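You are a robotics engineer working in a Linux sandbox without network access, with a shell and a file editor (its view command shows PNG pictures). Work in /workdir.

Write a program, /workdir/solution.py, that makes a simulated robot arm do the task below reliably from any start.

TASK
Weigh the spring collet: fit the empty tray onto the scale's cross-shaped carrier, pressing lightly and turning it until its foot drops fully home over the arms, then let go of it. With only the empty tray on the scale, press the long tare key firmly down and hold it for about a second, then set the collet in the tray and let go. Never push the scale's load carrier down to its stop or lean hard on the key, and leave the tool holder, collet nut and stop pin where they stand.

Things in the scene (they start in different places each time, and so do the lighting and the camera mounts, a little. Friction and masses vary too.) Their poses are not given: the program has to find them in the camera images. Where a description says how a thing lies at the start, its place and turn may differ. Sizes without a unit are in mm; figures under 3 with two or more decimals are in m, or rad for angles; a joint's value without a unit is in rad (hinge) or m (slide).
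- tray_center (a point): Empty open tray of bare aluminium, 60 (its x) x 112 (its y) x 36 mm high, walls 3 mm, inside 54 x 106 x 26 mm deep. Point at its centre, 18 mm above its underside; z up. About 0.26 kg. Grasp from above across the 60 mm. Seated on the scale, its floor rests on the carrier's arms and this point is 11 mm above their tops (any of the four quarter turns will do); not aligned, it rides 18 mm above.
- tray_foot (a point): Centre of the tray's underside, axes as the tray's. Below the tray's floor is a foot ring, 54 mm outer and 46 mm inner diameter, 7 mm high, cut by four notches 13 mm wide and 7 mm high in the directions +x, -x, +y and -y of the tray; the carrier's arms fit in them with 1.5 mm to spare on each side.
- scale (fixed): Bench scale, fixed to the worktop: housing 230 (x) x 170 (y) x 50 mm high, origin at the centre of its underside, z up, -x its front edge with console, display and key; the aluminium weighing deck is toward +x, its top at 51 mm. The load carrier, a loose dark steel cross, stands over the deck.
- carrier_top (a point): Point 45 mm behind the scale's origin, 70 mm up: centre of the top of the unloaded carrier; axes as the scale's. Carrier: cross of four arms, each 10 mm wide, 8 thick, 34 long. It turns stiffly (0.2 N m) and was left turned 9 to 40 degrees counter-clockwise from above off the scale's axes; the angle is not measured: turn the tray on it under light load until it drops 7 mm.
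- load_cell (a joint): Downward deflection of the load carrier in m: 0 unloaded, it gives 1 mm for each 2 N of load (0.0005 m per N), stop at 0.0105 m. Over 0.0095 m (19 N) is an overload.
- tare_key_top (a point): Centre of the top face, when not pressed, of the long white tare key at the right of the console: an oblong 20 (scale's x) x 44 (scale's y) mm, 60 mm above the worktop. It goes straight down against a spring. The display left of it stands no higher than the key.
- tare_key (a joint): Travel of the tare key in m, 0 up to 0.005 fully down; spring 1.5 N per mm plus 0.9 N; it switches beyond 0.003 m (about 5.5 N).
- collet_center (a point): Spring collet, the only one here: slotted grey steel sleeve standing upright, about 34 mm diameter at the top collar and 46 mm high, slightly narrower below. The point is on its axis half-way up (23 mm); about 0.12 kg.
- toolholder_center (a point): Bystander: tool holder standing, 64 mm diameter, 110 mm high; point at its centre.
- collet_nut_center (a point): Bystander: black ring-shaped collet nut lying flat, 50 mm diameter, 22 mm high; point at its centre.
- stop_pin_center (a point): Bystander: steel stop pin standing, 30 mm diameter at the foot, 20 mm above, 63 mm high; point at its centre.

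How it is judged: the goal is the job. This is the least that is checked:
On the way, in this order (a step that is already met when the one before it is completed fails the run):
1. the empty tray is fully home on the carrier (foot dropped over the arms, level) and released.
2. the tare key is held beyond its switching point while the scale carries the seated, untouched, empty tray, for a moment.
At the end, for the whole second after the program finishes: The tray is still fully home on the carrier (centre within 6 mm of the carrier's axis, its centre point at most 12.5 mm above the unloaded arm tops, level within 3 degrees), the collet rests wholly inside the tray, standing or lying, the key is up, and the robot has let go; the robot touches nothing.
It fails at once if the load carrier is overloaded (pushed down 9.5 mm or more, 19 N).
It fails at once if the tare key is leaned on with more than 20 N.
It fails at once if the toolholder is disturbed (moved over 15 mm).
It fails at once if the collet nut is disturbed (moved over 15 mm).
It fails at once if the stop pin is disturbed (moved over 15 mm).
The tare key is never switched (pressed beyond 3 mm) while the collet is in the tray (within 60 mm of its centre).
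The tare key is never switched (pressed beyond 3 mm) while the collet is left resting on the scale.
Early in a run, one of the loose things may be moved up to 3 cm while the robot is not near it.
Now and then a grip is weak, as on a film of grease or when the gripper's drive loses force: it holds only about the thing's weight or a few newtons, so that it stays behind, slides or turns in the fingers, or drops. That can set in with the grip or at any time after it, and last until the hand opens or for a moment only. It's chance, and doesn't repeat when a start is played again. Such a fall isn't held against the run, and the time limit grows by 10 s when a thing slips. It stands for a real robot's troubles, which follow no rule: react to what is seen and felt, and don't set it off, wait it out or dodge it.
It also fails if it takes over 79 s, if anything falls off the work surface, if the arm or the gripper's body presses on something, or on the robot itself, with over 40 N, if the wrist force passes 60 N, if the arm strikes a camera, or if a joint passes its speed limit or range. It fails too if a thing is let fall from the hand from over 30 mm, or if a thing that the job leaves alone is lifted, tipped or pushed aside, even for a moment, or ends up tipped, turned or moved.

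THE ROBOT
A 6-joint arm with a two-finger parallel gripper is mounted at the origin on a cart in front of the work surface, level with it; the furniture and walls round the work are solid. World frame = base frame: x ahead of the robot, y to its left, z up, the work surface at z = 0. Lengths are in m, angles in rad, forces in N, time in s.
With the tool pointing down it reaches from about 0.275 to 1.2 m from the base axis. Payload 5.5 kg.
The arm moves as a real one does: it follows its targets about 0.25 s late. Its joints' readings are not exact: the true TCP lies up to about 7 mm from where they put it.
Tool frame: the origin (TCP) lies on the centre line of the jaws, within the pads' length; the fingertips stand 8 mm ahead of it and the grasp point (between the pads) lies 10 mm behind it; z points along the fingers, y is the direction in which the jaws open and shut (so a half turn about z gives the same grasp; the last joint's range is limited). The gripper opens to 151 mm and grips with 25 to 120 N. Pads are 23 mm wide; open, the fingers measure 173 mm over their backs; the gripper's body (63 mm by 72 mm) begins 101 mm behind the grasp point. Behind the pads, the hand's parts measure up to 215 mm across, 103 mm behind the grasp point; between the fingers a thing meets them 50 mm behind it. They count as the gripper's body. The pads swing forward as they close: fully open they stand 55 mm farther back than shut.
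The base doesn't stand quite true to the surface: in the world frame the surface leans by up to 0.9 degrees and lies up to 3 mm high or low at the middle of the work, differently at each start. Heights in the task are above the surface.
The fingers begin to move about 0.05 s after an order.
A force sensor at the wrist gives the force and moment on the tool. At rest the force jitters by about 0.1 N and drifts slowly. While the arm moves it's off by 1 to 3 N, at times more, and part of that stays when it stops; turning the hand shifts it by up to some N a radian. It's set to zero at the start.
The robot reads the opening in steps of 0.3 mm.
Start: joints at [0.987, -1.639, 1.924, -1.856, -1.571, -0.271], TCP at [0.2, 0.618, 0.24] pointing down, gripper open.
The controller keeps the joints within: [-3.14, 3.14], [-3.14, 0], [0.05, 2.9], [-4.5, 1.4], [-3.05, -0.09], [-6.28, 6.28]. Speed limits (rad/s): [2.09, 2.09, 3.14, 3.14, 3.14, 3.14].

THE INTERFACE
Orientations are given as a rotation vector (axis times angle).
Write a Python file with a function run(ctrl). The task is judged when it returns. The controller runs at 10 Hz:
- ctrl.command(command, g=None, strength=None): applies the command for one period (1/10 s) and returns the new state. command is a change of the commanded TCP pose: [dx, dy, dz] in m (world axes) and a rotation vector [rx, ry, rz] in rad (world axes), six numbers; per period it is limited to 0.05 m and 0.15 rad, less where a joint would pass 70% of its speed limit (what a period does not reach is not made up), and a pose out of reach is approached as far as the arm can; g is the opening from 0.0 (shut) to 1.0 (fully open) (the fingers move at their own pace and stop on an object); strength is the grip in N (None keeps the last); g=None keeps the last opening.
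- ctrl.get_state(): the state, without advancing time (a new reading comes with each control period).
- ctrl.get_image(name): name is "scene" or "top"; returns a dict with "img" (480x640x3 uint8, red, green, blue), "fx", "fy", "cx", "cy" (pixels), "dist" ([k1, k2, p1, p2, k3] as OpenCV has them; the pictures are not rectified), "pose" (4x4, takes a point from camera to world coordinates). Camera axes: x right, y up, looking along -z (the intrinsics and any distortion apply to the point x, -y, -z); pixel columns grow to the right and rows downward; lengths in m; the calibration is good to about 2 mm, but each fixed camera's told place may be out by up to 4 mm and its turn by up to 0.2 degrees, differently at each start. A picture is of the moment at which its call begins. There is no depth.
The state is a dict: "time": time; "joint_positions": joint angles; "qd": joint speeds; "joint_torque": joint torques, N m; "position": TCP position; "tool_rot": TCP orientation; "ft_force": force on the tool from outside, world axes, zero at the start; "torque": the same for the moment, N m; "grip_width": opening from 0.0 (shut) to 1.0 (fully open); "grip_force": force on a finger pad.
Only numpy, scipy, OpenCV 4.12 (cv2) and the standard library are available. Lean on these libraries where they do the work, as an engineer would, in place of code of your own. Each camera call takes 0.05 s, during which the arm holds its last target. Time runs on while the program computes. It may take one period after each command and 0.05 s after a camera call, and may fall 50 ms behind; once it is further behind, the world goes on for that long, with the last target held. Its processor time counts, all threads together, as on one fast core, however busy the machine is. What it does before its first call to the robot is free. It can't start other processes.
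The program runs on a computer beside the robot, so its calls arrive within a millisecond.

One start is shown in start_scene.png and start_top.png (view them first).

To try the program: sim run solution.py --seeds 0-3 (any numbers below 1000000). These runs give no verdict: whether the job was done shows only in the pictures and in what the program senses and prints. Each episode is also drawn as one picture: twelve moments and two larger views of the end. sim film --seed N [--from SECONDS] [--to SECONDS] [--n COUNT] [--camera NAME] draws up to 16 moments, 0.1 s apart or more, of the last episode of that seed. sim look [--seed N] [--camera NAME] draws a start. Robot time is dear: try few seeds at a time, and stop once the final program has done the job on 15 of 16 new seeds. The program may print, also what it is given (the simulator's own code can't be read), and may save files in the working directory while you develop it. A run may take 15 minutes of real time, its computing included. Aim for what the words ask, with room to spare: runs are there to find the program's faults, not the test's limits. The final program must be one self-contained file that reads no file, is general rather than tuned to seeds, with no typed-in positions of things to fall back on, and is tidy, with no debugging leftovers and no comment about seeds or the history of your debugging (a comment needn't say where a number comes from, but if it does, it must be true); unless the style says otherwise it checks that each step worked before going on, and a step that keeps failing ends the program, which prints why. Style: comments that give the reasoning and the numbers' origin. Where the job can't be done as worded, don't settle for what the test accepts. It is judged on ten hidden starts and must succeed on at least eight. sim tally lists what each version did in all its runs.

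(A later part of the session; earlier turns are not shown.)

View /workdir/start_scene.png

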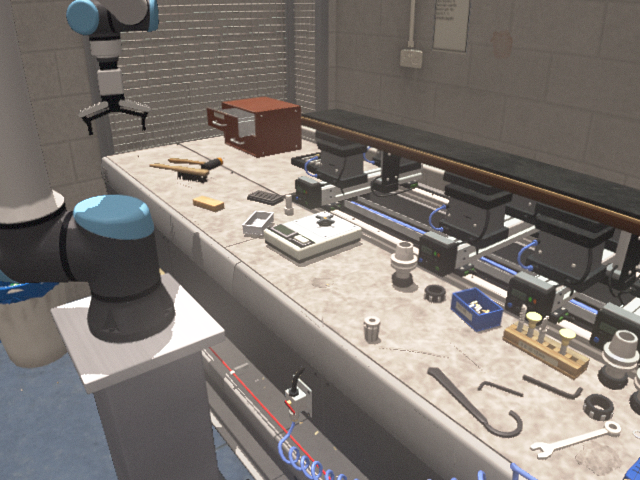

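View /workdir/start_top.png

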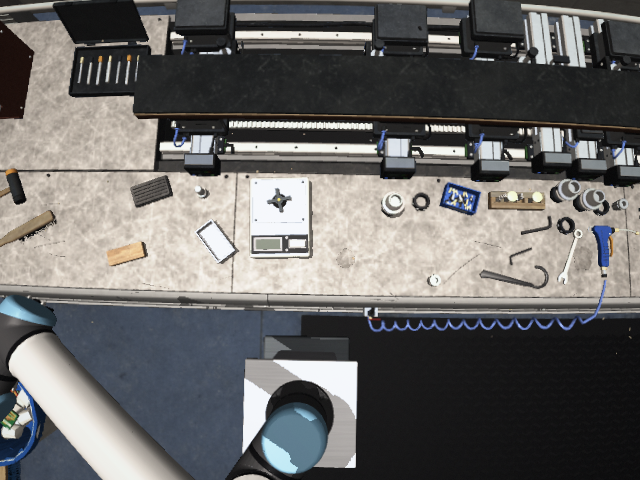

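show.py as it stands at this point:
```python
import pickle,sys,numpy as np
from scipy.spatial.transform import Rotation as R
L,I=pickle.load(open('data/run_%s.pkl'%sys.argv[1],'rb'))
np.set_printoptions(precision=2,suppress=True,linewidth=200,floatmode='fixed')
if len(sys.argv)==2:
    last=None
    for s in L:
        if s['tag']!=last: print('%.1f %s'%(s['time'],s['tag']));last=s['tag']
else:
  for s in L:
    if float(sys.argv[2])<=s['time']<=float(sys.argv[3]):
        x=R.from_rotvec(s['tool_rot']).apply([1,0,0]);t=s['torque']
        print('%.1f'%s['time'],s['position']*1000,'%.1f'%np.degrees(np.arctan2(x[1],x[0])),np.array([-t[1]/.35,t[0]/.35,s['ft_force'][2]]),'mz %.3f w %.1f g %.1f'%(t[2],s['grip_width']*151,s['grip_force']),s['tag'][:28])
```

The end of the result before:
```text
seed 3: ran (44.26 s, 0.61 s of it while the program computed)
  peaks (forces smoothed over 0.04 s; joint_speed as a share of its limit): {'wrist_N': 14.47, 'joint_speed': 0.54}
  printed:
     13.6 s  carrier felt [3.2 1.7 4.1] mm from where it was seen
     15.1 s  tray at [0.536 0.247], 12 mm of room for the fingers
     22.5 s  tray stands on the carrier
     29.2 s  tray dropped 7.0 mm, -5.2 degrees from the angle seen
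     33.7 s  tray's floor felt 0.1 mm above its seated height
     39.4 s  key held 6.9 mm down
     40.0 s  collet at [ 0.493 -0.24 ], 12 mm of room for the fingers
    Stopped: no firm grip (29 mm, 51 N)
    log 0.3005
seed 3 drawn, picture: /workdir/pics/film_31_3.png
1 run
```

```bash
cd /workdir; python3 show.py 0.3005 | tr '\n' ';'; echo; python3 show.py 0.3005 4 13.7;python3 show.py 0.3005 20.5 30;python3 show.py 0.3005 35.5 45
```

View /workdir/pics/film_31_3.png

```text
0.5 move<feel_carrier<run;3.5 resting_load<feel_carrier<run;3.7 press<feel_carrier<run;5.3 move<feel_carrier<run;5.4 open<feel_carrier<run;6.1 move<feel_carrier<run;7.4 resting_load<feel_sideways<feel_carrier;7.6 feel_sideways<feel_carrier<run;9.2 move<feel_carrier<run;11.2 resting_load<feel_sideways<feel_carrier;11.4 feel_sideways<feel_carrier<run;13.5 move<feel_carrier<run;13.9 move<rise<look_at;14.4 move<look_at<find_tray;15.3 move<pick_up<set_tray_on_carrier;18.0 grip<pick_up<set_tray_on_carrier;18.4 move<carry<set_tray_on_carrier;21.0 move<set_tray_on_carrier<seat_tray;21.1 resting_load<set_tray_on_carrier<seat_tray;21.3 press<set_tray_on_carrier<seat_tray;22.6 open<grip_tray_ends<turn_tray_home;23.2 move<grip_tray_ends<turn_tray_home;25.7 resting_load<grip_tray_ends<turn_tray_home;25.9 grip<grip_tray_ends<turn_tray_home;26.2 press<turn_tray_home<seat_tray;26.6 move<turn_tray_home<seat_tray;26.7 turn_until_drop<turn_tray_home<seat_tray;28.1 press<turn_tray_home<seat_tray;29.3 move<turn_tray_home<seat_tray;29.4 open<tray_is_home<seat_tray;29.6 move<tray_is_home<seat_tray;30.1 open<tray_is_home<seat_tray;31.0 move<tray_is_home<seat_tray;31.9 resting_load<tray_is_home<seat_tray;32.1 press<tray_is_home<seat_tray;33.3 move<rise<tray_is_home;33.8 move<tare<run;35.8 resting_load<tare<run;36.0 press<tare<run;39.0 move<rise<tare;39.5 move<rise<look_at;39.6 move<look_at<place_collet;40.2 move<pick_up<place_collet;42.7 grip<pick_up<place_collet;
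4.1 [601.57  38.13  87.96] 106.5 [ 0.02 -0.07 -0.11] mz 0.007 w 0.0 g 0.0 press<feel_carrier<run
4.2 [601.58  38.13  86.52] 106.5 [ 0.01 -0.05 -0.31] mz 0.005 w 0.0 g 0.0 press<feel_carrier<run
4.3 [601.57  38.11  85.05] 106.5 [ 0.01 -0.06 -0.21] mz 0.003 w 0.0 g 0.0 press<feel_carrier<run
4.4 [601.56  38.13  83.56] 106.5 [-0.00 -0.07 -0.34] mz 0.003 w 0.0 g 0.0 press<feel_carrier<run
4.5 [601.58  38.12  82.08] 106.5 [ 0.14 -0.07  0.65] mz 0.009 w 0.0 g 0.3 press<feel_carrier<run
4.6 [601.68  38.11  80.68] 106.5 [-0.81  0.50  2.76] mz 0.004 w -0.0 g 1.5 press<feel_carrier<run
4.7 [601.76  38.12  79.47] 106.5 [-1.35  0.82  4.87] mz 0.011 w -0.0 g 2.6 press<feel_carrier<run
4.8 [601.74  38.14  79.47] 106.5 [-1.68  0.86  4.54] mz 0.002 w -0.0 g 2.5 press<feel_carrier<run
4.9 [601.74  38.14  79.86] 106.5 [-1.64  0.74  4.12] mz 0.006 w -0.0 g 2.2 press<feel_carrier<run
5.0 [601.72  38.15  80.07] 106.5 [-1.44  0.66  3.67] mz 0.001 w -0.0 g 2.0 press<feel_carrier<run
5.1 [601.72  38.12  80.27] 106.5 [-1.31  0.59  3.25] mz 0.012 w -0.0 g 1.8 press<feel_carrier<run
5.2 [601.69  38.13  80.39] 106.5 [-1.21  0.54  2.92] mz 0.002 w -0.0 g 1.7 press<feel_carrier<run
5.3 [601.62  38.13  80.67] 106.5 [-0.63  0.27  1.87] mz 0.014 w -0.0 g 1.3 move<feel_carrier<run
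5.4 [601.55  38.11  82.51] 106.5 [-0.00 -0.07 -0.22] mz -0.005 w 6.4 g 0.0 open<feel_carrier<run
5.5 [601.58  38.13  84.57] 106.5 [ 0.04 -0.09 -0.12] mz 0.005 w 22.3 g 0.0 open<feel_carrier<run
5.6 [601.61  38.11  85.85] 106.5 [ 0.02 -0.08 -0.56] mz -0.012 w 38.3 g 0.0 open<feel_carrier<run
5.7 [601.62  38.12  86.51] 106.5 [ 0.02 -0.09 -0.39] mz -0.009 w 54.5 g 0.0 open<feel_carrier<run
5.8 [601.57  38.11  86.82] 106.5 [ 0.01 -0.07 -0.17] mz -0.007 w 70.4 g 0.0 open<feel_carrier<run
5.9 [601.59  38.10  86.98] 106.5 [-0.00 -0.08 -0.25] mz -0.006 w 86.3 g 0.0 open<feel_carrier<run
6.0 [601.59  38.14  87.06] 106.5 [ 0.05 -0.06 -0.56] mz -0.007 w 93.9 g 0.0 open<feel_carrier<run
6.1 [601.59  38.11  86.96] 106.5 [ 0.02 -0.07 -0.16] mz 0.005 w 93.9 g 0.0 move<feel_carrier<run
6.2 [601.65  38.11  85.76] 106.5 [ 0.04 -0.08 -0.10] mz 0.000 w 93.9 g 0.0 move<feel_carrier<run
6.3 [601.66  38.10  83.33] 106.5 [ 0.00 -0.08  0.15] mz 0.005 w 93.9 g 0.0 move<feel_carrier<run
6.4 [601.62  38.11  80.11] 106.5 [ 0.03 -0.06 -0.59] mz 0.006 w 93.9 g 0.0 move<feel_carrier<run
6.5 [601.61  38.13  76.53] 106.5 [ 0.04 -0.05 -0.02] mz 0.000 w 93.9 g 0.0 move<feel_carrier<run
6.6 [601.62  38.12  72.78] 106.5 [ 0.01 -0.04  0.07] mz -0.001 w 93.9 g 0.0 move<feel_carrier<run
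6.7 [601.60  38.11  68.92] 106.5 [ 0.00 -0.07 -0.30] mz -0.005 w 93.9 g 0.0 move<feel_carrier<run
6.8 [601.61  38.12  65.04] 106.5 [ 0.05 -0.07 -0.05] mz -0.004 w 93.9 g 0.0 move<feel_carrier<run
6.9 [601.58  38.11  61.27] 106.5 [-0.00 -0.08 -1.05] mz 0.005 w 93.9 g 0.0 move<feel_carrier<run
7.0 [601.51  38.13  58.55] 106.5 [ 0.01 -0.07 -0.65] mz 0.002 w 93.9 g 0.0 move<feel_carrier<run
7.1 [601.52  38.13  57.10] 106.5 [ 0.01 -0.08 -0.22] mz 0.004 w 93.9 g 0.0 move<feel_carrier<run
7.2 [601.52  38.13  56.37] 106.5 [ 0.02 -0.09 -0.44] mz -0.004 w 93.9 g 0.0 move<feel_carrier<run
7.3 [601.53  38.13  56.01] 106.5 [ 0.03 -0.10 -0.47] mz -0.003 w 93.9 g 0.0 move<feel_carrier<run
7.4 [601.56  38.12  55.87] 106.5 [ 0.02 -0.07 -0.54] mz 0.004 w 93.9 g 0.0 resting_load<feel_sideways<f
7.5 [601.58  38.12  55.81] 106.5 [ 0.00 -0.06 -0.42] mz 0.008 w 93.9 g 0.0 resting_load<feel_sideways<f
7.6 [601.55  38.11  55.75] 106.5 [ 0.06 -0.06 -0.46] mz -0.001 w 93.9 g 0.0 feel_sideways<feel_carrier<r
7.7 [601.29  38.02  55.76] 106.5 [ 0.03 -0.10 -0.38] mz -0.001 w 93.9 g 0.0 feel_sideways<feel_carrier<r
7.8 [600.73  37.88  55.75] 106.5 [ 0.02 -0.07 -0.32] mz -0.000 w 93.9 g 0.0 feel_sideways<feel_carrier<r
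7.9 [600.05  37.66  55.75] 106.5 [ 0.05 -0.07 -0.35] mz -0.008 w 93.9 g 0.0 feel_sideways<feel_carrier<r
8.0 [599.22  37.44  55.72] 106.5 [ 0.05 -0.07 -0.27] mz -0.004 w 93.9 g 0.0 feel_sideways<feel_carrier<r
8.1 [598.42  37.18  55.72] 106.5 [ 0.04 -0.09 -0.29] mz 0.001 w 93.9 g 0.0 feel_sideways<feel_carrier<r
8.2 [597.58  36.93  55.74] 106.5 [ 0.03 -0.08 -0.62] mz -0.003 w 93.9 g 0.0 feel_sideways<feel_carrier<r
8.3 [596.71  36.66  55.74] 106.5 [ 0.03 -0.08 -0.47] mz 0.001 w 93.9 g 0.0 feel_sideways<feel_carrier<r
8.4 [595.84  36.43  55.72] 106.5 [ 0.06 -0.04 -0.46] mz 0.000 w 93.9 g 0.0 feel_sideways<feel_carrier<r
8.5 [594.98  36.16  55.71] 106.5 [ 0.03 -0.09 -0.47] mz 0.001 w 93.9 g 0.0 feel_sideways<feel_carrier<r
8.6 [594.14  35.92  55.74] 106.5 [ 0.02 -0.07 -0.95] mz 0.002 w 93.9 g 0.0 feel_sideways<feel_carrier<r
8.7 [593.26  35.68  55.73] 106.5 [ 0.04 -0.08 -0.76] mz -0.005 w 93.9 g 0.0 feel_sideways<feel_carrier<r
8.8 [592.41  35.42  55.73] 106.5 [ 1.38  0.37 -0.93] mz -0.002 w 93.9 g 0.7 feel_sideways<feel_carrier<r
8.9 [592.12  35.29  55.94] 106.5 [ 6.29  2.17 -3.68] mz -0.018 w 94.1 g 3.3 feel_sideways<feel_carrier<r
9.0 [592.26  35.43  55.91] 106.5 [ 3.88  1.51 -3.07] mz 0.008 w 93.9 g 2.1 feel_sideways<feel_carrier<r
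9.1 [592.49  35.47  55.79] 106.5 [ 0.83  0.60 -1.29] mz 0.014 w 93.9 g 0.5 feel_sideways<feel_carrier<r
9.2 [592.89  35.57  55.74] 106.5 [-0.17 -0.11 -0.55] mz -0.004 w 93.9 g 0.0 move<feel_carrier<run
9.3 [594.95  36.18  55.72] 106.5 [-0.13 -0.12 -0.37] mz 0.009 w 93.9 g 0.0 move<feel_carrier<run
9.4 [598.59  37.23  55.77] 106.4 [ 0.10 -0.05 -0.23] mz 0.008 w 93.9 g 0.0 move<feel_carrier<run
9.5 [601.58  38.09  55.76] 105.2 [ 0.13 -0.07 -0.26] mz 0.005 w 93.9 g 0.0 move<feel_carrier<run
9.6 [603.30  38.63  55.72] 102.1 [ 0.11 -0.05  0.68] mz 0.008 w 93.9 g 0.0 move<feel_carrier<run
9.7 [604.17  38.88  55.72] 97.0 [ 0.06 -0.06 -0.15] mz 0.011 w 93.9 g 0.0 move<feel_carrier<run
9.8 [604.60  39.03  55.72] 90.6 [ 0.02 -0.06  0.53] mz 0.002 w 93.9 g 0.0 move<feel_carrier<run
9.9 [604.81  39.08  55.73] 83.5 [ 0.02 -0.07 -0.41] mz 0.007 w 93.9 g 0.0 move<feel_carrier<run
10.0 [604.90  39.12  55.72] 76.0 [ 0.03 -0.06 -0.99] mz 0.003 w 93.9 g 0.0 move<feel_carrier<run
10.1 [604.97  39.13  55.72] 68.3 [ 0.01 -0.08 -0.99] mz 0.002 w 93.9 g 0.0 move<feel_carrier<run
10.2 [604.96  39.13  55.72] 60.5 [ 0.02 -0.09 -1.09] mz -0.005 w 93.9 g 0.0 move<feel_carrier<run
10.3 [604.98  39.15  55.72] 52.7 [ 0.01 -0.08  0.21] mz -0.001 w 93.9 g 0.0 move<feel_carrier<run
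10.4 [604.98  39.15  55.73] 44.9 [ 0.02 -0.10 -0.76] mz 0.002 w 93.9 g 0.0 move<feel_carrier<run
10.5 [604.99  39.15  55.73] 37.1 [-0.01 -0.07 -0.59] mz -0.001 w 93.9 g 0.0 move<feel_carrier<run
10.6 [605.00  39.15  55.73] 29.9 [ 0.00 -0.06 -0.33] mz -0.006 w 93.9 g 0.0 move<feel_carrier<run
10.7 [604.98  39.14  55.73] 24.0 [-0.00 -0.07 -1.31] mz -0.013 w 93.9 g 0.0 move<feel_carrier<run
10.8 [605.00  39.12  55.74] 20.4 [ 0.03 -0.08 -1.38] mz -0.010 w 93.9 g 0.0 move<feel_carrier<run
10.9 [605.00  39.14  55.74] 18.4 [ 0.01 -0.05 -0.35] mz -0.009 w 93.9 g 0.0 move<feel_carrier<run
11.0 [604.99  39.14  55.73] 17.4 [ 0.01 -0.07 -0.26] mz -0.012 w 93.9 g 0.0 move<feel_carrier<run
11.1 [604.98  39.15  55.73] 16.9 [ 0.01 -0.07 -0.15] mz -0.006 w 93.9 g 0.0 move<feel_carrier<run
11.2 [605.00  39.14  55.74] 16.7 [ 0.02 -0.08 -0.53] mz -0.006 w 93.9 g 0.0 resting_load<feel_sideways<f
11.3 [604.98  39.14  55.72] 16.6 [-0.00 -0.07 -0.52] mz -0.005 w 93.9 g 0.0 resting_load<feel_sideways<f
11.4 [604.99  39.17  55.74] 16.5 [ 0.03 -0.09 -0.52] mz -0.004 w 93.9 g 0.0 feel_sideways<feel_carrier<r
11.5 [604.90  39.44  55.72] 16.5 [ 0.00 -0.11 -0.67] mz -0.001 w 93.9 g 0.0 feel_sideways<feel_carrier<r
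11.6 [604.74  40.00  55.73] 16.5 [ 0.01 -0.10 -0.63] mz -0.007 w 93.9 g 0.0 feel_sideways<feel_carrier<r
11.7 [604.53  40.68  55.74] 16.5 [ 0.00 -0.07 -0.52] mz -0.003 w 93.9 g 0.0 feel_sideways<feel_carrier<r
11.8 [604.30  41.46  55.73] 16.5 [ 0.02 -0.07 -0.84] mz -0.003 w 93.9 g 0.0 feel_sideways<feel_carrier<r
11.9 [604.06  42.31  55.72] 16.5 [ 0.02 -0.07 -1.06] mz -0.002 w 93.9 g 0.0 feel_sideways<feel_carrier<r
12.0 [603.81  43.13  55.70] 16.5 [ 0.01 -0.06 -1.00] mz -0.005 w 93.9 g 0.0 feel_sideways<feel_carrier<r
12.1 [603.55  44.01  55.73] 16.5 [ 0.01 -0.08 -0.67] mz 0.001 w 93.9 g 0.0 feel_sideways<feel_carrier<r
12.2 [603.30  44.85  55.72] 16.5 [-0.01 -0.07 -0.83] mz -0.004 w 93.9 g 0.0 feel_sideways<feel_carrier<r
12.3 [603.06  45.71  55.75] 16.5 [ 0.02 -0.08 -0.25] mz -0.009 w 93.9 g 0.0 feel_sideways<feel_carrier<r
12.4 [602.78  46.57  55.71] 16.5 [ 0.02 -0.08 -0.67] mz -0.002 w 93.9 g 0.0 feel_sideways<feel_carrier<r
12.5 [602.54  47.44  55.74] 16.5 [-0.02 -0.05 -0.69] mz -0.002 w 93.9 g 0.0 feel_sideways<feel_carrier<r
12.6 [602.27  48.31  55.72] 16.5 [ 0.01 -0.07 -0.52] mz 0.000 w 93.9 g 0.0 feel_sideways<feel_carrier<r
12.7 [602.01  49.14  55.72] 16.5 [-0.01 -0.08 -0.66] mz 0.004 w 93.9 g 0.0 feel_sideways<feel_carrier<r
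12.8 [601.76  50.03  55.72] 16.5 [ 0.02 -0.08 -0.80] mz -0.006 w 93.9 g 0.0 feel_sideways<feel_carrier<r
12.9 [601.52  50.88  55.74] 16.5 [ 0.01 -0.06 -0.67] mz -0.011 w 93.9 g 0.0 feel_sideways<feel_carrier<r
13.0 [601.24  51.75  55.72] 16.5 [-0.01 -0.07 -0.66] mz 0.002 w 93.9 g 0.0 feel_sideways<feel_carrier<r
13.1 [601.04  52.53  55.75] 16.5 [ 0.79 -2.80 -0.93] mz -0.009 w 93.9 g 1.3 feel_sideways<feel_carrier<r
13.2 [600.96  52.85  55.84] 16.5 [ 1.90 -7.44 -2.60] mz -0.006 w 94.1 g 3.7 feel_sideways<feel_carrier<r
13.3 [601.05  52.58  55.84] 16.5 [ 1.10 -4.59 -2.35] mz -0.010 w 94.1 g 2.2 feel_sideways<feel_carrier<r
13.4 [601.10  52.36  55.77] 16.5 [ 0.17 -1.21 -1.02] mz -0.012 w 93.9 g 0.6 feel_sideways<feel_carrier<r
13.5 [601.19  51.95  55.71] 16.5 [-0.02  0.12 -0.64] mz -0.008 w 93.9 g 0.0 move<feel_carrier<run
13.6 [601.80  49.92  55.71] 16.5 [-0.02  0.09 -1.60] mz 0.004 w 93.9 g 0.0 move<feel_carrier<run
20.5 [586.71  64.98 109.03] -14.9 [ 0.29 -0.92 -1.66] mz -0.004 w 58.4 g 53.5 move<carry<set_tray_on_carri
20.6 [589.84  53.98 108.97] -14.3 [ 0.21 -0.69 -2.54] mz -0.004 w 58.4 g 53.5 move<carry<set_tray_on_carri
20.7 [591.42  48.16 108.96] -13.9 [ 0.08 -0.40 -3.50] mz 0.001 w 58.4 g 53.5 move<carry<set_tray_on_carri
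20.8 [592.18  45.30 108.95] -13.7 [ 0.05 -0.21 -3.54] mz -0.005 w 58.4 g 53.5 move<carry<set_tray_on_carri
20.9 [592.56  43.91 108.96] -13.6 [ 0.03 -0.15 -3.31] mz -0.003 w 58.4 g 53.5 move<carry<set_tray_on_carri
21.0 [592.70  43.25 108.94] -13.5 [ 0.01 -0.06 -3.51] mz 0.001 w 58.4 g 53.5 move<set_tray_on_carrier<sea
21.1 [592.79  42.96 108.93] -13.5 [-0.02 -0.04 -3.35] mz -0.000 w 58.4 g 53.5 resting_load<set_tray_on_car
21.2 [592.82  42.83 108.94] -13.5 [ 0.01 -0.03 -3.43] mz -0.006 w 58.4 g 53.5 resting_load<set_tray_on_car
21.3 [592.87  42.77 108.92] -13.5 [-0.00 -0.03 -3.17] mz -0.006 w 58.4 g 53.5 press<set_tray_on_carrier<se
21.4 [592.87  42.74 108.42] -13.5 [-0.02 -0.02 -3.08] mz 0.002 w 58.4 g 53.5 press<set_tray_on_carrier<se
21.5 [592.89  42.70 107.51] -13.5 [ 0.00 -0.04 -2.94] mz 0.000 w 58.4 g 53.5 press<set_tray_on_carrier<se
21.6 [592.87  42.71 106.27] -13.5 [-0.01 -0.07 -3.15] mz -0.000 w 58.4 g 53.5 press<set_tray_on_carrier<se
21.7 [592.88  42.69 104.92] -13.5 [ 0.01 -0.05 -2.82] mz -0.005 w 58.4 g 53.5 press<set_tray_on_carrier<se
21.8 [592.87  42.70 103.48] -13.5 [ 0.01 -0.05 -2.68] mz 0.004 w 58.4 g 53.5 press<set_tray_on_carrier<se
21.9 [592.87  42.71 102.01] -13.5 [ 0.01 -0.04 -3.16] mz 0.007 w 58.4 g 53.5 press<set_tray_on_carrier<se
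22.0 [592.86  42.71 100.51] -13.5 [ 0.02 -0.04 -3.24] mz -0.003 w 58.4 g 53.5 press<set_tray_on_carrier<se
22.1 [592.84  42.69  99.03] -13.5 [-0.01 -0.04 -3.43] mz -0.012 w 58.4 g 53.5 press<set_tray_on_carrier<se
22.2 [592.85  42.69  97.53] -13.5 [ 0.00 -0.04 -3.19] mz 0.003 w 58.4 g 53.5 press<set_tray_on_carrier<se
22.3 [592.87  42.70  96.05] -13.5 [ 0.04 -0.02 -2.90] mz -0.004 w 58.4 g 53.5 press<set_tray_on_carrier<se
22.4 [592.94  42.67  94.63] -13.5 [-0.34 -0.10 -0.56] mz -0.012 w 58.4 g 53.7 press<set_tray_on_carrier<se
22.5 [593.07  42.65  93.43] -13.5 [-0.51 -0.14  1.13] mz -0.013 w 58.4 g 53.9 press<set_tray_on_carrier<se
22.6 [593.06  42.65  93.35] -13.5 [-0.02 -0.04 -0.05] mz -0.006 w 64.5 g 0.0 open<grip_tray_ends<turn_tra
22.7 [593.11  42.65  93.80] -13.5 [-0.00 -0.05  0.32] mz -0.001 w 80.7 g 0.0 open<grip_tray_ends<turn_tra
22.8 [593.12  42.65  94.15] -13.5 [-0.02 -0.05  0.04] mz -0.002 w 96.7 g 0.0 open<grip_tray_ends<turn_tra
22.9 [593.12  42.65  94.35] -13.5 [-0.03 -0.08  0.10] mz 0.004 w 112.6 g 0.0 open<grip_tray_ends<turn_tra
23.0 [593.09  42.65  94.41] -13.5 [ 0.00 -0.07 -0.08] mz 0.001 w 128.5 g 0.0 open<grip_tray_ends<turn_tra
23.1 [593.11  42.64  94.46] -13.5 [ 0.01 -0.06 -0.26] mz 0.004 w 134.1 g 0.0 open<grip_tray_ends<turn_tra
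23.2 [593.10  42.65  94.48] -13.5 [ 0.04 -0.08 -0.22] mz 0.006 w 134.1 g 0.0 move<grip_tray_ends<turn_tra
23.3 [593.10  42.65  94.49] -13.4 [ 0.02 -0.07 -0.22] mz -0.010 w 134.1 g 0.0 move<grip_tray_ends<turn_tra
23.4 [593.27  42.61  94.51] -12.2 [-0.02 -0.05 -0.62] mz -0.012 w 134.1 g 0.0 move<grip_tray_ends<turn_tra
23.5 [593.67  42.52  94.50] -9.1 [ 0.01 -0.04 -0.72] mz -0.007 w 134.1 g 0.0 move<grip_tray_ends<turn_tra
23.6 [594.35  42.35  94.53] -4.0 [ 0.01 -0.06 -0.42] mz -0.012 w 134.1 g 0.0 move<grip_tray_ends<turn_tra
23.7 [595.18  42.15  94.52] 2.4 [ 0.01 -0.04 -0.12] mz -0.008 w 134.1 g 0.0 move<grip_tray_ends<turn_tra
23.8 [596.09  41.92  94.51] 9.5 [-0.01 -0.06 -0.62] mz -0.011 w 134.1 g 0.0 move<grip_tray_ends<turn_tra
23.9 [597.07  41.71  94.51] 17.0 [ 0.01 -0.06  0.15] mz -0.003 w 134.1 g 0.0 move<grip_tray_ends<turn_tra
24.0 [598.06  41.45  94.51] 24.7 [ 0.01 -0.09 -0.57] mz -0.010 w 134.1 g 0.0 move<grip_tray_ends<turn_tra
24.1 [599.05  41.23  94.51] 32.5 [ 0.01 -0.06 -0.29] mz -0.001 w 134.1 g 0.0 move<grip_tray_ends<turn_tra
24.2 [600.09  40.99  94.53] 40.3 [ 0.02 -0.03 -0.65] mz -0.007 w 134.1 g 0.0 move<grip_tray_ends<turn_tra
24.3 [601.12  40.71  94.53] 48.1 [ 0.02 -0.07 -1.32] mz 0.009 w 134.1 g 0.0 move<grip_tray_ends<turn_tra
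24.4 [602.11  40.48  94.52] 55.9 [ 0.02 -0.09 -0.33] mz 0.002 w 134.1 g 0.0 move<grip_tray_ends<turn_tra
24.5 [603.04  40.25  94.50] 63.1 [ 0.03 -0.07  0.74] mz 0.010 w 134.1 g 0.0 move<grip_tray_ends<turn_tra
24.6 [603.80  40.07  94.50] 68.9 [ 0.04 -0.08  0.35] mz 0.003 w 134.1 g 0.0 move<grip_tray_ends<turn_tra
24.7 [604.28  39.95  94.51] 72.6 [ 0.03 -0.10  0.00] mz 0.004 w 134.1 g 0.0 move<grip_tray_ends<turn_tra
24.8 [604.55  39.90  94.52] 74.6 [ 0.04 -0.07 -0.69] mz 0.002 w 134.1 g 0.0 move<grip_tray_ends<turn_tra
24.9 [604.73  39.85  94.22] 75.6 [ 0.03 -0.08  0.05] mz 0.001 w 134.1 g 0.0 move<grip_tray_ends<turn_tra
25.0 [604.95  39.82  91.18] 76.1 [ 0.04 -0.04  0.74] mz -0.002 w 134.1 g 0.0 move<grip_tray_ends<turn_tra
25.1 [604.92  39.83  85.34] 76.3 [ 0.02 -0.08 -0.72] mz 0.000 w 134.1 g 0.0 move<grip_tray_ends<turn_tra
25.2 [604.74  39.85  80.39] 76.4 [ 0.02 -0.05 -0.47] mz -0.003 w 134.1 g 0.0 move<grip_tray_ends<turn_tra
25.3 [604.73  39.84  77.63] 76.5 [ 0.03 -0.09 -0.27] mz -0.001 w 134.1 g 0.0 move<grip_tray_ends<turn_tra
25.4 [604.72  39.85  76.23] 76.5 [ 0.01 -0.07 -0.53] mz -0.005 w 134.1 g 0.0 move<grip_tray_ends<turn_tra
25.5 [604.75  39.85  75.55] 76.5 [ 0.03 -0.05 -0.29] mz 0.006 w 134.1 g 0.0 move<grip_tray_ends<turn_tra
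25.6 [604.76  39.83  75.23] 76.5 [ 0.02 -0.08 -0.48] mz -0.002 w 134.1 g 0.0 move<grip_tray_ends<turn_tra
25.7 [604.77  39.85  75.08] 76.5 [ 0.03 -0.09 -0.47] mz 0.001 w 134.1 g 0.0 resting_load<grip_tray_ends<
25.8 [604.76  39.85  74.99] 76.5 [ 0.03 -0.07 -0.37] mz -0.001 w 134.1 g 0.0 resting_load<grip_tray_ends<
25.9 [604.80  39.84  75.00] 76.5 [ 0.07 -0.07 -0.64] mz -0.009 w 128.0 g 0.0 grip<grip_tray_ends<turn_tra
26.0 [604.81  39.85  75.01] 76.5 [ 0.29 -0.18  1.94] mz 0.005 w 113.7 g 72.6 grip<grip_tray_ends<turn_tra
26.1 [604.87  39.84  75.08] 76.5 [-1.04  0.15  1.77] mz 0.006 w 113.4 g 71.7 grip<grip_tray_ends<turn_tra
26.2 [604.86  39.84  75.05] 76.5 [-1.04  0.12  1.84] mz -0.005 w 113.4 g 71.7 press<turn_tray_home<seat_tr
26.3 [604.85  39.83  74.99] 76.5 [-1.12  0.16  1.81] mz 0.003 w 113.4 g 71.7 press<turn_tray_home<seat_tr
26.4 [604.85  39.84  74.92] 76.5 [-1.16  0.16  2.15] mz -0.005 w 113.4 g 71.7 press<turn_tray_home<seat_tr
26.5 [604.85  39.83  74.87] 76.5 [-1.22  0.19  2.19] mz 0.003 w 113.4 g 71.7 press<turn_tray_home<seat_tr
26.6 [604.85  39.82  74.87] 76.5 [-1.24  0.21  2.05] mz -0.007 w 113.4 g 71.7 move<turn_tray_home<seat_tra
26.7 [604.89  39.82  74.90] 76.6 [-0.79  0.17  2.28] mz -0.013 w 113.4 g 71.7 turn_until_drop<turn_tray_ho
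26.8 [604.98  39.81  74.96] 77.4 [-0.35  0.17  2.13] mz -0.024 w 113.4 g 71.7 turn_until_drop<turn_tray_ho
26.9 [604.98  39.82  74.96] 79.0 [-0.23  0.16  2.07] mz -0.022 w 113.4 g 71.7 turn_until_drop<turn_tray_ho
27.0 [604.99  39.81  74.96] 81.0 [-0.24  0.16  2.10] mz -0.022 w 113.4 g 71.7 turn_until_drop<turn_tray_ho
27.1 [604.97  39.80  74.95] 83.2 [-0.22  0.11  1.67] mz -0.011 w 113.4 g 71.7 turn_until_drop<turn_tray_ho
27.2 [604.97  39.81  74.97] 85.6 [-0.14 -0.08  1.53] mz -0.021 w 113.4 g 71.7 turn_until_drop<turn_tray_ho
27.3 [605.00  39.76  74.99] 88.1 [-0.14 -0.12  1.81] mz -0.018 w 113.4 g 71.7 turn_until_drop<turn_tray_ho
27.4 [605.00  39.78  74.97] 90.6 [-0.08 -0.11  1.66] mz -0.009 w 113.4 g 71.7 turn_until_drop<turn_tray_ho
27.5 [605.02  39.79  75.00] 93.0 [ 0.03 -0.12  1.40] mz -0.014 w 113.4 g 71.7 turn_until_drop<turn_tray_ho
27.6 [605.00  39.79  74.96] 95.5 [ 0.17 -0.03  0.97] mz -0.011 w 113.4 g 71.7 turn_until_drop<turn_tray_ho
27.7 [604.97  39.82  74.94] 97.5 [0.36 0.13 1.32] mz -0.013 w 113.4 g 71.6 turn_until_drop<turn_tray_ho
27.8 [604.93  39.81  74.89] 99.1 [0.47 0.26 0.40] mz -0.013 w 113.4 g 71.6 turn_until_drop<turn_tray_ho
27.9 [604.72  39.86  74.71] 100.3 [-0.04 -0.05 -3.68] mz 0.005 w 113.4 g 71.6 turn_until_drop<turn_tray_ho
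28.0 [604.52  39.91  74.54] 101.4 [ 0.09 -0.08 -3.58] mz 0.003 w 113.4 g 71.6 turn_until_drop<turn_tray_ho
28.1 [604.53  39.90  74.50] 101.6 [ 0.07 -0.07 -3.17] mz 0.001 w 113.4 g 71.6 press<turn_tray_home<seat_tr
28.2 [604.54  39.90  74.18] 101.6 [ 0.07 -0.08 -3.24] mz 0.002 w 113.4 g 71.6 press<turn_tray_home<seat_tr
28.3 [604.54  39.90  73.56] 101.5 [ 0.09 -0.09 -3.26] mz -0.001 w 113.4 g 71.6 press<turn_tray_home<seat_tr
28.4 [604.52  39.91  72.73] 101.4 [ 0.09 -0.06 -3.13] mz -0.006 w 113.4 g 71.6 press<turn_tray_home<seat_tr
28.5 [604.55  39.90  71.84] 101.4 [ 0.10 -0.05 -3.22] mz -0.004 w 113.4 g 71.6 press<turn_tray_home<seat_tr
28.6 [604.56  39.92  70.91] 101.4 [ 0.06  0.00 -3.21] mz -0.004 w 113.4 g 71.6 press<turn_tray_home<seat_tr
28.7 [604.61  39.89  69.97] 101.4 [-0.12  0.01 -1.49] mz -0.008 w 113.4 g 71.7 press<turn_tray_home<seat_tr
28.8 [604.71  39.86  69.12] 101.3 [-0.48 -0.05 -0.01] mz -0.012 w 113.4 g 71.7 press<turn_tray_home<seat_tr
28.9 [604.75  39.85  68.57] 101.3 [-0.75 -0.05  0.68] mz -0.009 w 113.4 g 71.8 press<turn_tray_home<seat_tr
29.0 [604.82  39.81  68.31] 101.3 [-0.83 -0.09  1.37] mz -0.011 w 113.4 g 71.8 press<turn_tray_home<seat_tr
29.1 [604.85  39.79  68.10] 101.3 [-0.92 -0.10  1.88] mz -0.008 w 113.4 g 71.8 press<turn_tray_home<seat_tr
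29.2 [604.86  39.83  67.99] 101.3 [-0.96 -0.10  1.93] mz -0.003 w 113.4 g 71.8 press<turn_tray_home<seat_tr
29.3 [604.89  39.83  68.02] 101.3 [-0.80 -0.10  2.05] mz -0.020 w 113.4 g 71.8 move<turn_tray_home<seat_tra
29.4 [604.77  39.85  68.29] 101.3 [-0.07 -0.05  0.38] mz -0.003 w 119.8 g 0.0 open<tray_is_home<seat_tray
29.5 [604.79  39.83  68.74] 101.3 [ 0.07 -0.08 -0.07] mz -0.004 w 133.5 g 0.0 open<tray_is_home<seat_tray
29.6 [604.70  39.86  69.27] 101.3 [ 0.03 -0.04 -1.06] mz -0.003 w 134.1 g 0.0 move<tray_is_home<seat_tray
29.7 [604.56  39.88  72.71] 101.3 [ 0.04 -0.06 -1.66] mz -0.004 w 134.1 g 0.0 move<tray_is_home<seat_tray
29.8 [604.63  39.85  81.94] 101.3 [-0.00 -0.08 -2.38] mz 0.007 w 134.1 g 0.0 move<tray_is_home<seat_tray
29.9 [605.00  39.80  95.76] 101.3 [ 0.08 -0.08  0.26] mz 0.003 w 134.1 g 0.0 move<tray_is_home<seat_tray
35.5 [484.56 -17.03  80.03] 101.3 [ 0.02 -0.06 -0.23] mz 0.004 w -0.0 g 0.0 move<tare<run
35.6 [484.56 -17.03  79.00] 101.3 [ 0.05 -0.10 -0.30] mz -0.010 w 0.0 g 0.0 move<tare<run
35.7 [484.57 -17.03  78.53] 101.3 [ 0.01 -0.07 -0.01] mz -0.000 w -0.0 g 0.0 move<tare<run
35.8 [484.56 -17.01  78.29] 101.3 [ 0.02 -0.10 -0.09] mz -0.009 w 0.0 g 0.0 resting_load<tare<run
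35.9 [484.58 -17.02  78.20] 101.3 [ 0.04 -0.09 -0.05] mz -0.005 w 0.0 g 0.0 resting_load<tare<run
36.0 [484.58 -17.03  78.12] 101.3 [ 0.01 -0.10  0.02] mz -0.007 w 0.0 g 0.0 press<tare<run
36.1 [484.57 -17.03  77.77] 101.3 [ 0.05 -0.08 -0.14] mz -0.003 w 0.0 g 0.0 press<tare<run
36.2 [484.58 -17.02  77.14] 101.3 [ 0.01 -0.07  0.07] mz -0.000 w 0.0 g 0.0 press<tare<run
36.3 [484.58 -17.02  76.33] 101.3 [ 0.02 -0.10 -0.23] mz 0.011 w -0.0 g 0.0 press<tare<run
36.4 [484.57 -17.03  75.40] 101.3 [ 0.03 -0.06 -0.32] mz -0.004 w 0.0 g 0.0 press<tare<run
36.5 [484.55 -17.02  74.44] 101.3 [ 0.02 -0.05 -0.32] mz 0.001 w -0.0 g 0.0 press<tare<run
36.6 [484.56 -17.02  73.47] 101.3 [ 0.03 -0.09  0.00] mz -0.007 w 0.0 g 0.0 press<tare<run
36.7 [484.57 -17.03  72.49] 101.3 [ 0.05 -0.08 -0.18] mz -0.001 w 0.0 g 0.0 press<tare<run
36.8 [484.59 -17.02  71.50] 101.3 [ 0.02 -0.07 -0.21] mz -0.002 w 0.0 g 0.0 press<tare<run
36.9 [484.57 -17.02  70.48] 101.3 [-0.00 -0.08 -0.03] mz -0.002 w 0.0 g 0.0 press<tare<run
37.0 [484.58 -17.02  69.50] 101.3 [-0.05  0.10  0.95] mz -0.007 w -0.0 g 0.5 press<tare<run
37.1 [484.66 -17.04  68.57] 101.3 [-0.59  0.56  2.08] mz 0.000 w -0.0 g 1.1 press<tare<run
37.2 [484.72 -17.05  67.64] 101.3 [-0.99  0.96  3.39] mz -0.003 w -0.0 g 1.8 press<tare<run
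37.3 [484.75 -17.04  66.71] 101.3 [-1.35  1.34  5.11] mz 0.009 w -0.0 g 2.5 press<tare<run
37.4 [484.79 -17.05  66.05] 101.3 [-1.66  1.63  6.02] mz 0.010 w -0.0 g 3.0 press<tare<run
37.5 [484.81 -17.05  65.69] 101.3 [-1.92  1.79  6.47] mz 0.005 w -0.0 g 3.2 press<tare<run
37.6 [484.82 -17.05  65.54] 101.3 [-2.05  1.87  6.59] mz 0.012 w -0.0 g 3.3 press<tare<run
37.7 [484.85 -17.05  65.47] 101.3 [-2.12  1.93  6.65] mz 0.016 w -0.0 g 3.4 press<tare<run
37.8 [484.83 -17.04  65.36] 101.3 [-2.14  1.96  6.87] mz 0.010 w -0.0 g 3.4 press<tare<run
37.9 [484.84 -17.06  65.33] 101.3 [-2.17  1.99  6.87] mz 0.013 w -0.0 g 3.5 press<tare<run
38.0 [484.84 -17.05  65.29] 101.3 [-2.22  1.97  6.87] mz 0.011 w -0.0 g 3.5 press<tare<run
38.1 [484.85 -17.05  65.28] 101.3 [-2.24  2.00  6.87] mz 0.009 w -0.0 g 3.5 press<tare<run
38.2 [484.85 -17.05  65.26] 101.3 [-2.22  2.01  6.90] mz 0.008 w -0.0 g 3.5 press<tare<run
38.3 [484.83 -17.05  65.23] 101.3 [-2.23  2.02  6.96] mz 0.010 w -0.0 g 3.5 press<tare<run
38.4 [484.84 -17.07  65.22] 101.3 [-2.22  2.01  6.98] mz 0.011 w -0.0 g 3.6 press<tare<run
38.5 [484.84 -17.05  65.22] 101.3 [-2.23  2.04  6.97] mz 0.010 w -0.0 g 3.6 press<tare<run
38.6 [484.84 -17.06  65.22] 101.3 [-2.24  2.03  6.98] mz 0.009 w -0.0 g 3.6 press<tare<run
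38.7 [484.84 -17.05  65.20] 101.3 [-2.26  2.04  6.91] mz 0.005 w -0.0 g 3.6 press<tare<run
38.8 [484.85 -17.06  65.21] 101.3 [-2.25  2.02  7.00] mz 0.002 w -0.0 g 3.6 press<tare<run
38.9 [484.85 -17.05  65.20] 101.3 [-2.25  2.05  7.05] mz 0.011 w -0.0 g 3.6 press<tare<run
39.0 [484.77 -17.02  65.46] 101.3 [-1.78  1.71  6.18] mz 0.009 w -0.0 g 3.4 move<rise<tare
39.1 [484.63 -17.02  68.42] 101.3 [-0.49  0.32  1.77] mz -0.003 w -0.0 g 1.3 move<rise<tare
39.2 [484.46 -16.99  76.66] 101.3 [-0.04 -0.06 -1.07] mz 0.006 w -0.0 g 0.0 move<rise<tare
39.3 [484.82 -17.13  91.65] 101.3 [ 0.04 -0.10 -1.33] mz 0.000 w 0.0 g 0.0 move<rise<tare
39.4 [485.30 -17.31 109.29] 101.3 [ 0.07 -0.10  0.64] mz 0.003 w -0.0 g 0.0 move<rise<tare
39.5 [485.44 -17.40 124.42] 101.3 [ 0.06 -0.08  0.70] mz -0.001 w 0.0 g 0.0 move<rise<look_at
39.6 [485.10 -17.37 134.18] 101.3 [ 0.20 -0.06  0.60] mz 0.006 w 0.0 g 0.0 move<look_at<place_collet
39.7 [482.65 -17.55 139.35] 101.3 [ 0.40 -0.06 -0.15] mz -0.001 w 0.0 g 0.0 move<look_at<place_collet
39.8 [476.81 -18.18 141.92] 101.3 [ 0.09 -0.08 -0.26] mz 0.004 w 0.0 g 0.0 move<look_at<place_collet
39.9 [470.03 -18.93 143.14] 101.3 [-0.24 -0.09 -0.37] mz 0.000 w -0.0 g 0.0 move<look_at<place_collet
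40.0 [465.25 -19.44 143.70] 101.3 [-0.18 -0.12  0.15] mz 0.001 w -0.0 g 0.0 move<look_at<place_collet
40.2 [461.85 -20.14 143.99] 101.4 [-0.10  0.20 -0.54] mz -0.007 w 6.4 g 0.0 move<pick_up<place_collet
40.3 [461.43 -23.45 144.05] 102.1 [-0.11  0.45 -0.22] mz -0.006 w 22.3 g 0.0 move<pick_up<place_collet
40.4 [462.45 -32.40 144.04] 104.0 [-0.16  0.64 -0.43] mz -0.005 w 38.3 g 0.0 move<pick_up<place_collet
40.5 [465.09 -48.66 144.13] 107.3 [-0.15  0.70 -0.37] mz -0.010 w 54.5 g 0.0 move<pick_up<place_collet
40.6 [469.29 -72.78 144.25] 112.3 [-0.08  0.48  0.33] mz -0.005 w 60.1 g 0.0 move<pick_up<place_collet
40.7 [ 474.44 -102.76  144.41] 118.5 [-0.04  0.21  0.50] mz 0.003 w 60.1 g 0.0 move<pick_up<place_collet
40.8 [ 479.83 -135.79  144.60] 125.2 [ 0.09 -0.21 -0.68] mz -0.001 w 60.1 g 0.0 move<pick_up<place_collet
40.9 [ 484.58 -167.72  144.66] 131.7 [ 0.11 -0.57  1.09] mz 0.002 w 60.1 g 0.0 move<pick_up<place_collet
41.0 [ 488.21 -194.92  144.64] 137.2 [ 0.15 -0.77  0.92] mz 0.005 w 60.1 g 0.0 move<pick_up<place_collet
41.1 [ 490.60 -215.11  144.47] 141.3 [ 0.10 -0.89 -0.31] mz 0.009 w 60.1 g 0.0 move<pick_up<place_collet
41.2 [ 491.88 -227.44  144.29] 143.7 [ 0.06 -0.67  0.12] mz 0.004 w 60.1 g 0.0 move<pick_up<place_collet
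41.3 [ 492.47 -233.94  144.22] 145.1 [ 0.03 -0.37  0.27] mz -0.009 w 60.1 g 0.0 move<pick_up<place_collet
41.4 [ 492.77 -237.12  144.16] 145.7 [ 0.03 -0.23 -0.62] mz -0.009 w 60.1 g 0.0 move<pick_up<place_collet
41.5 [ 492.93 -238.69  143.82] 146.1 [ 0.04 -0.19  0.14] mz -0.000 w 60.1 g 0.0 move<pick_up<place_collet
41.6 [ 493.17 -239.59  140.60] 146.2 [ 0.03 -0.12  1.10] mz 0.000 w 60.1 g 0.0 move<pick_up<place_collet
41.7 [ 493.38 -240.05  131.59] 146.3 [ 0.01 -0.11  0.04] mz 0.000 w 60.1 g 0.0 move<pick_up<place_collet
41.8 [ 493.50 -240.33  117.89] 146.3 [-0.02 -0.10 -0.10] mz -0.003 w 60.1 g 0.0 move<pick_up<place_collet
41.9 [ 493.59 -240.50  101.48] 146.3 [ 0.02 -0.10 -0.57] mz 0.004 w 60.1 g 0.0 move<pick_up<place_collet
42.0 [ 493.65 -240.60   83.68] 146.3 [ 0.02 -0.10  0.51] mz 0.006 w 60.1 g 0.0 move<pick_up<place_collet
42.1 [ 493.60 -240.59   65.52] 146.3 [ 0.01 -0.13  0.31] mz 0.006 w 60.1 g 0.0 move<pick_up<place_collet
42.2 [ 493.36 -240.36   50.11] 146.3 [ 0.01 -0.09 -1.54] mz -0.002 w 60.1 g 0.0 move<pick_up<place_collet
42.3 [ 493.11 -240.12   40.28] 146.3 [-0.01 -0.08 -1.26] mz 0.002 w 60.1 g 0.0 move<pick_up<place_collet
42.4 [ 493.01 -240.02   35.09] 146.3 [ 0.02 -0.07 -0.82] mz -0.003 w 60.1 g 0.0 move<pick_up<place_collet
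42.5 [ 492.99 -240.00   32.54] 146.3 [ 0.03 -0.10 -0.95] mz 0.000 w 60.1 g 0.0 move<pick_up<place_collet
42.6 [ 493.00 -240.00   31.33] 146.3 [ 0.01 -0.09 -0.41] mz -0.006 w 60.1 g 0.0 move<pick_up<place_collet
42.7 [ 493.01 -240.02   30.76] 146.3 [ 0.02 -0.09 -0.42] mz -0.000 w 53.6 g 0.0 grip<pick_up<place_collet
42.8 [ 493.01 -240.00   30.48] 146.3 [ 0.03 -0.10 -0.45] mz -0.006 w 37.7 g 0.0 grip<pick_up<place_collet
42.9 [ 493.55 -240.49   30.97] 146.3 [-0.87  1.36  8.59] mz 0.000 w 29.1 g 50.7 grip<pick_up<place_collet
43.0 [ 493.55 -240.48   30.94] 146.3 [-1.18  1.77 10.27] mz -0.002 w 29.1 g 50.9 grip<pick_up<place_collet
```

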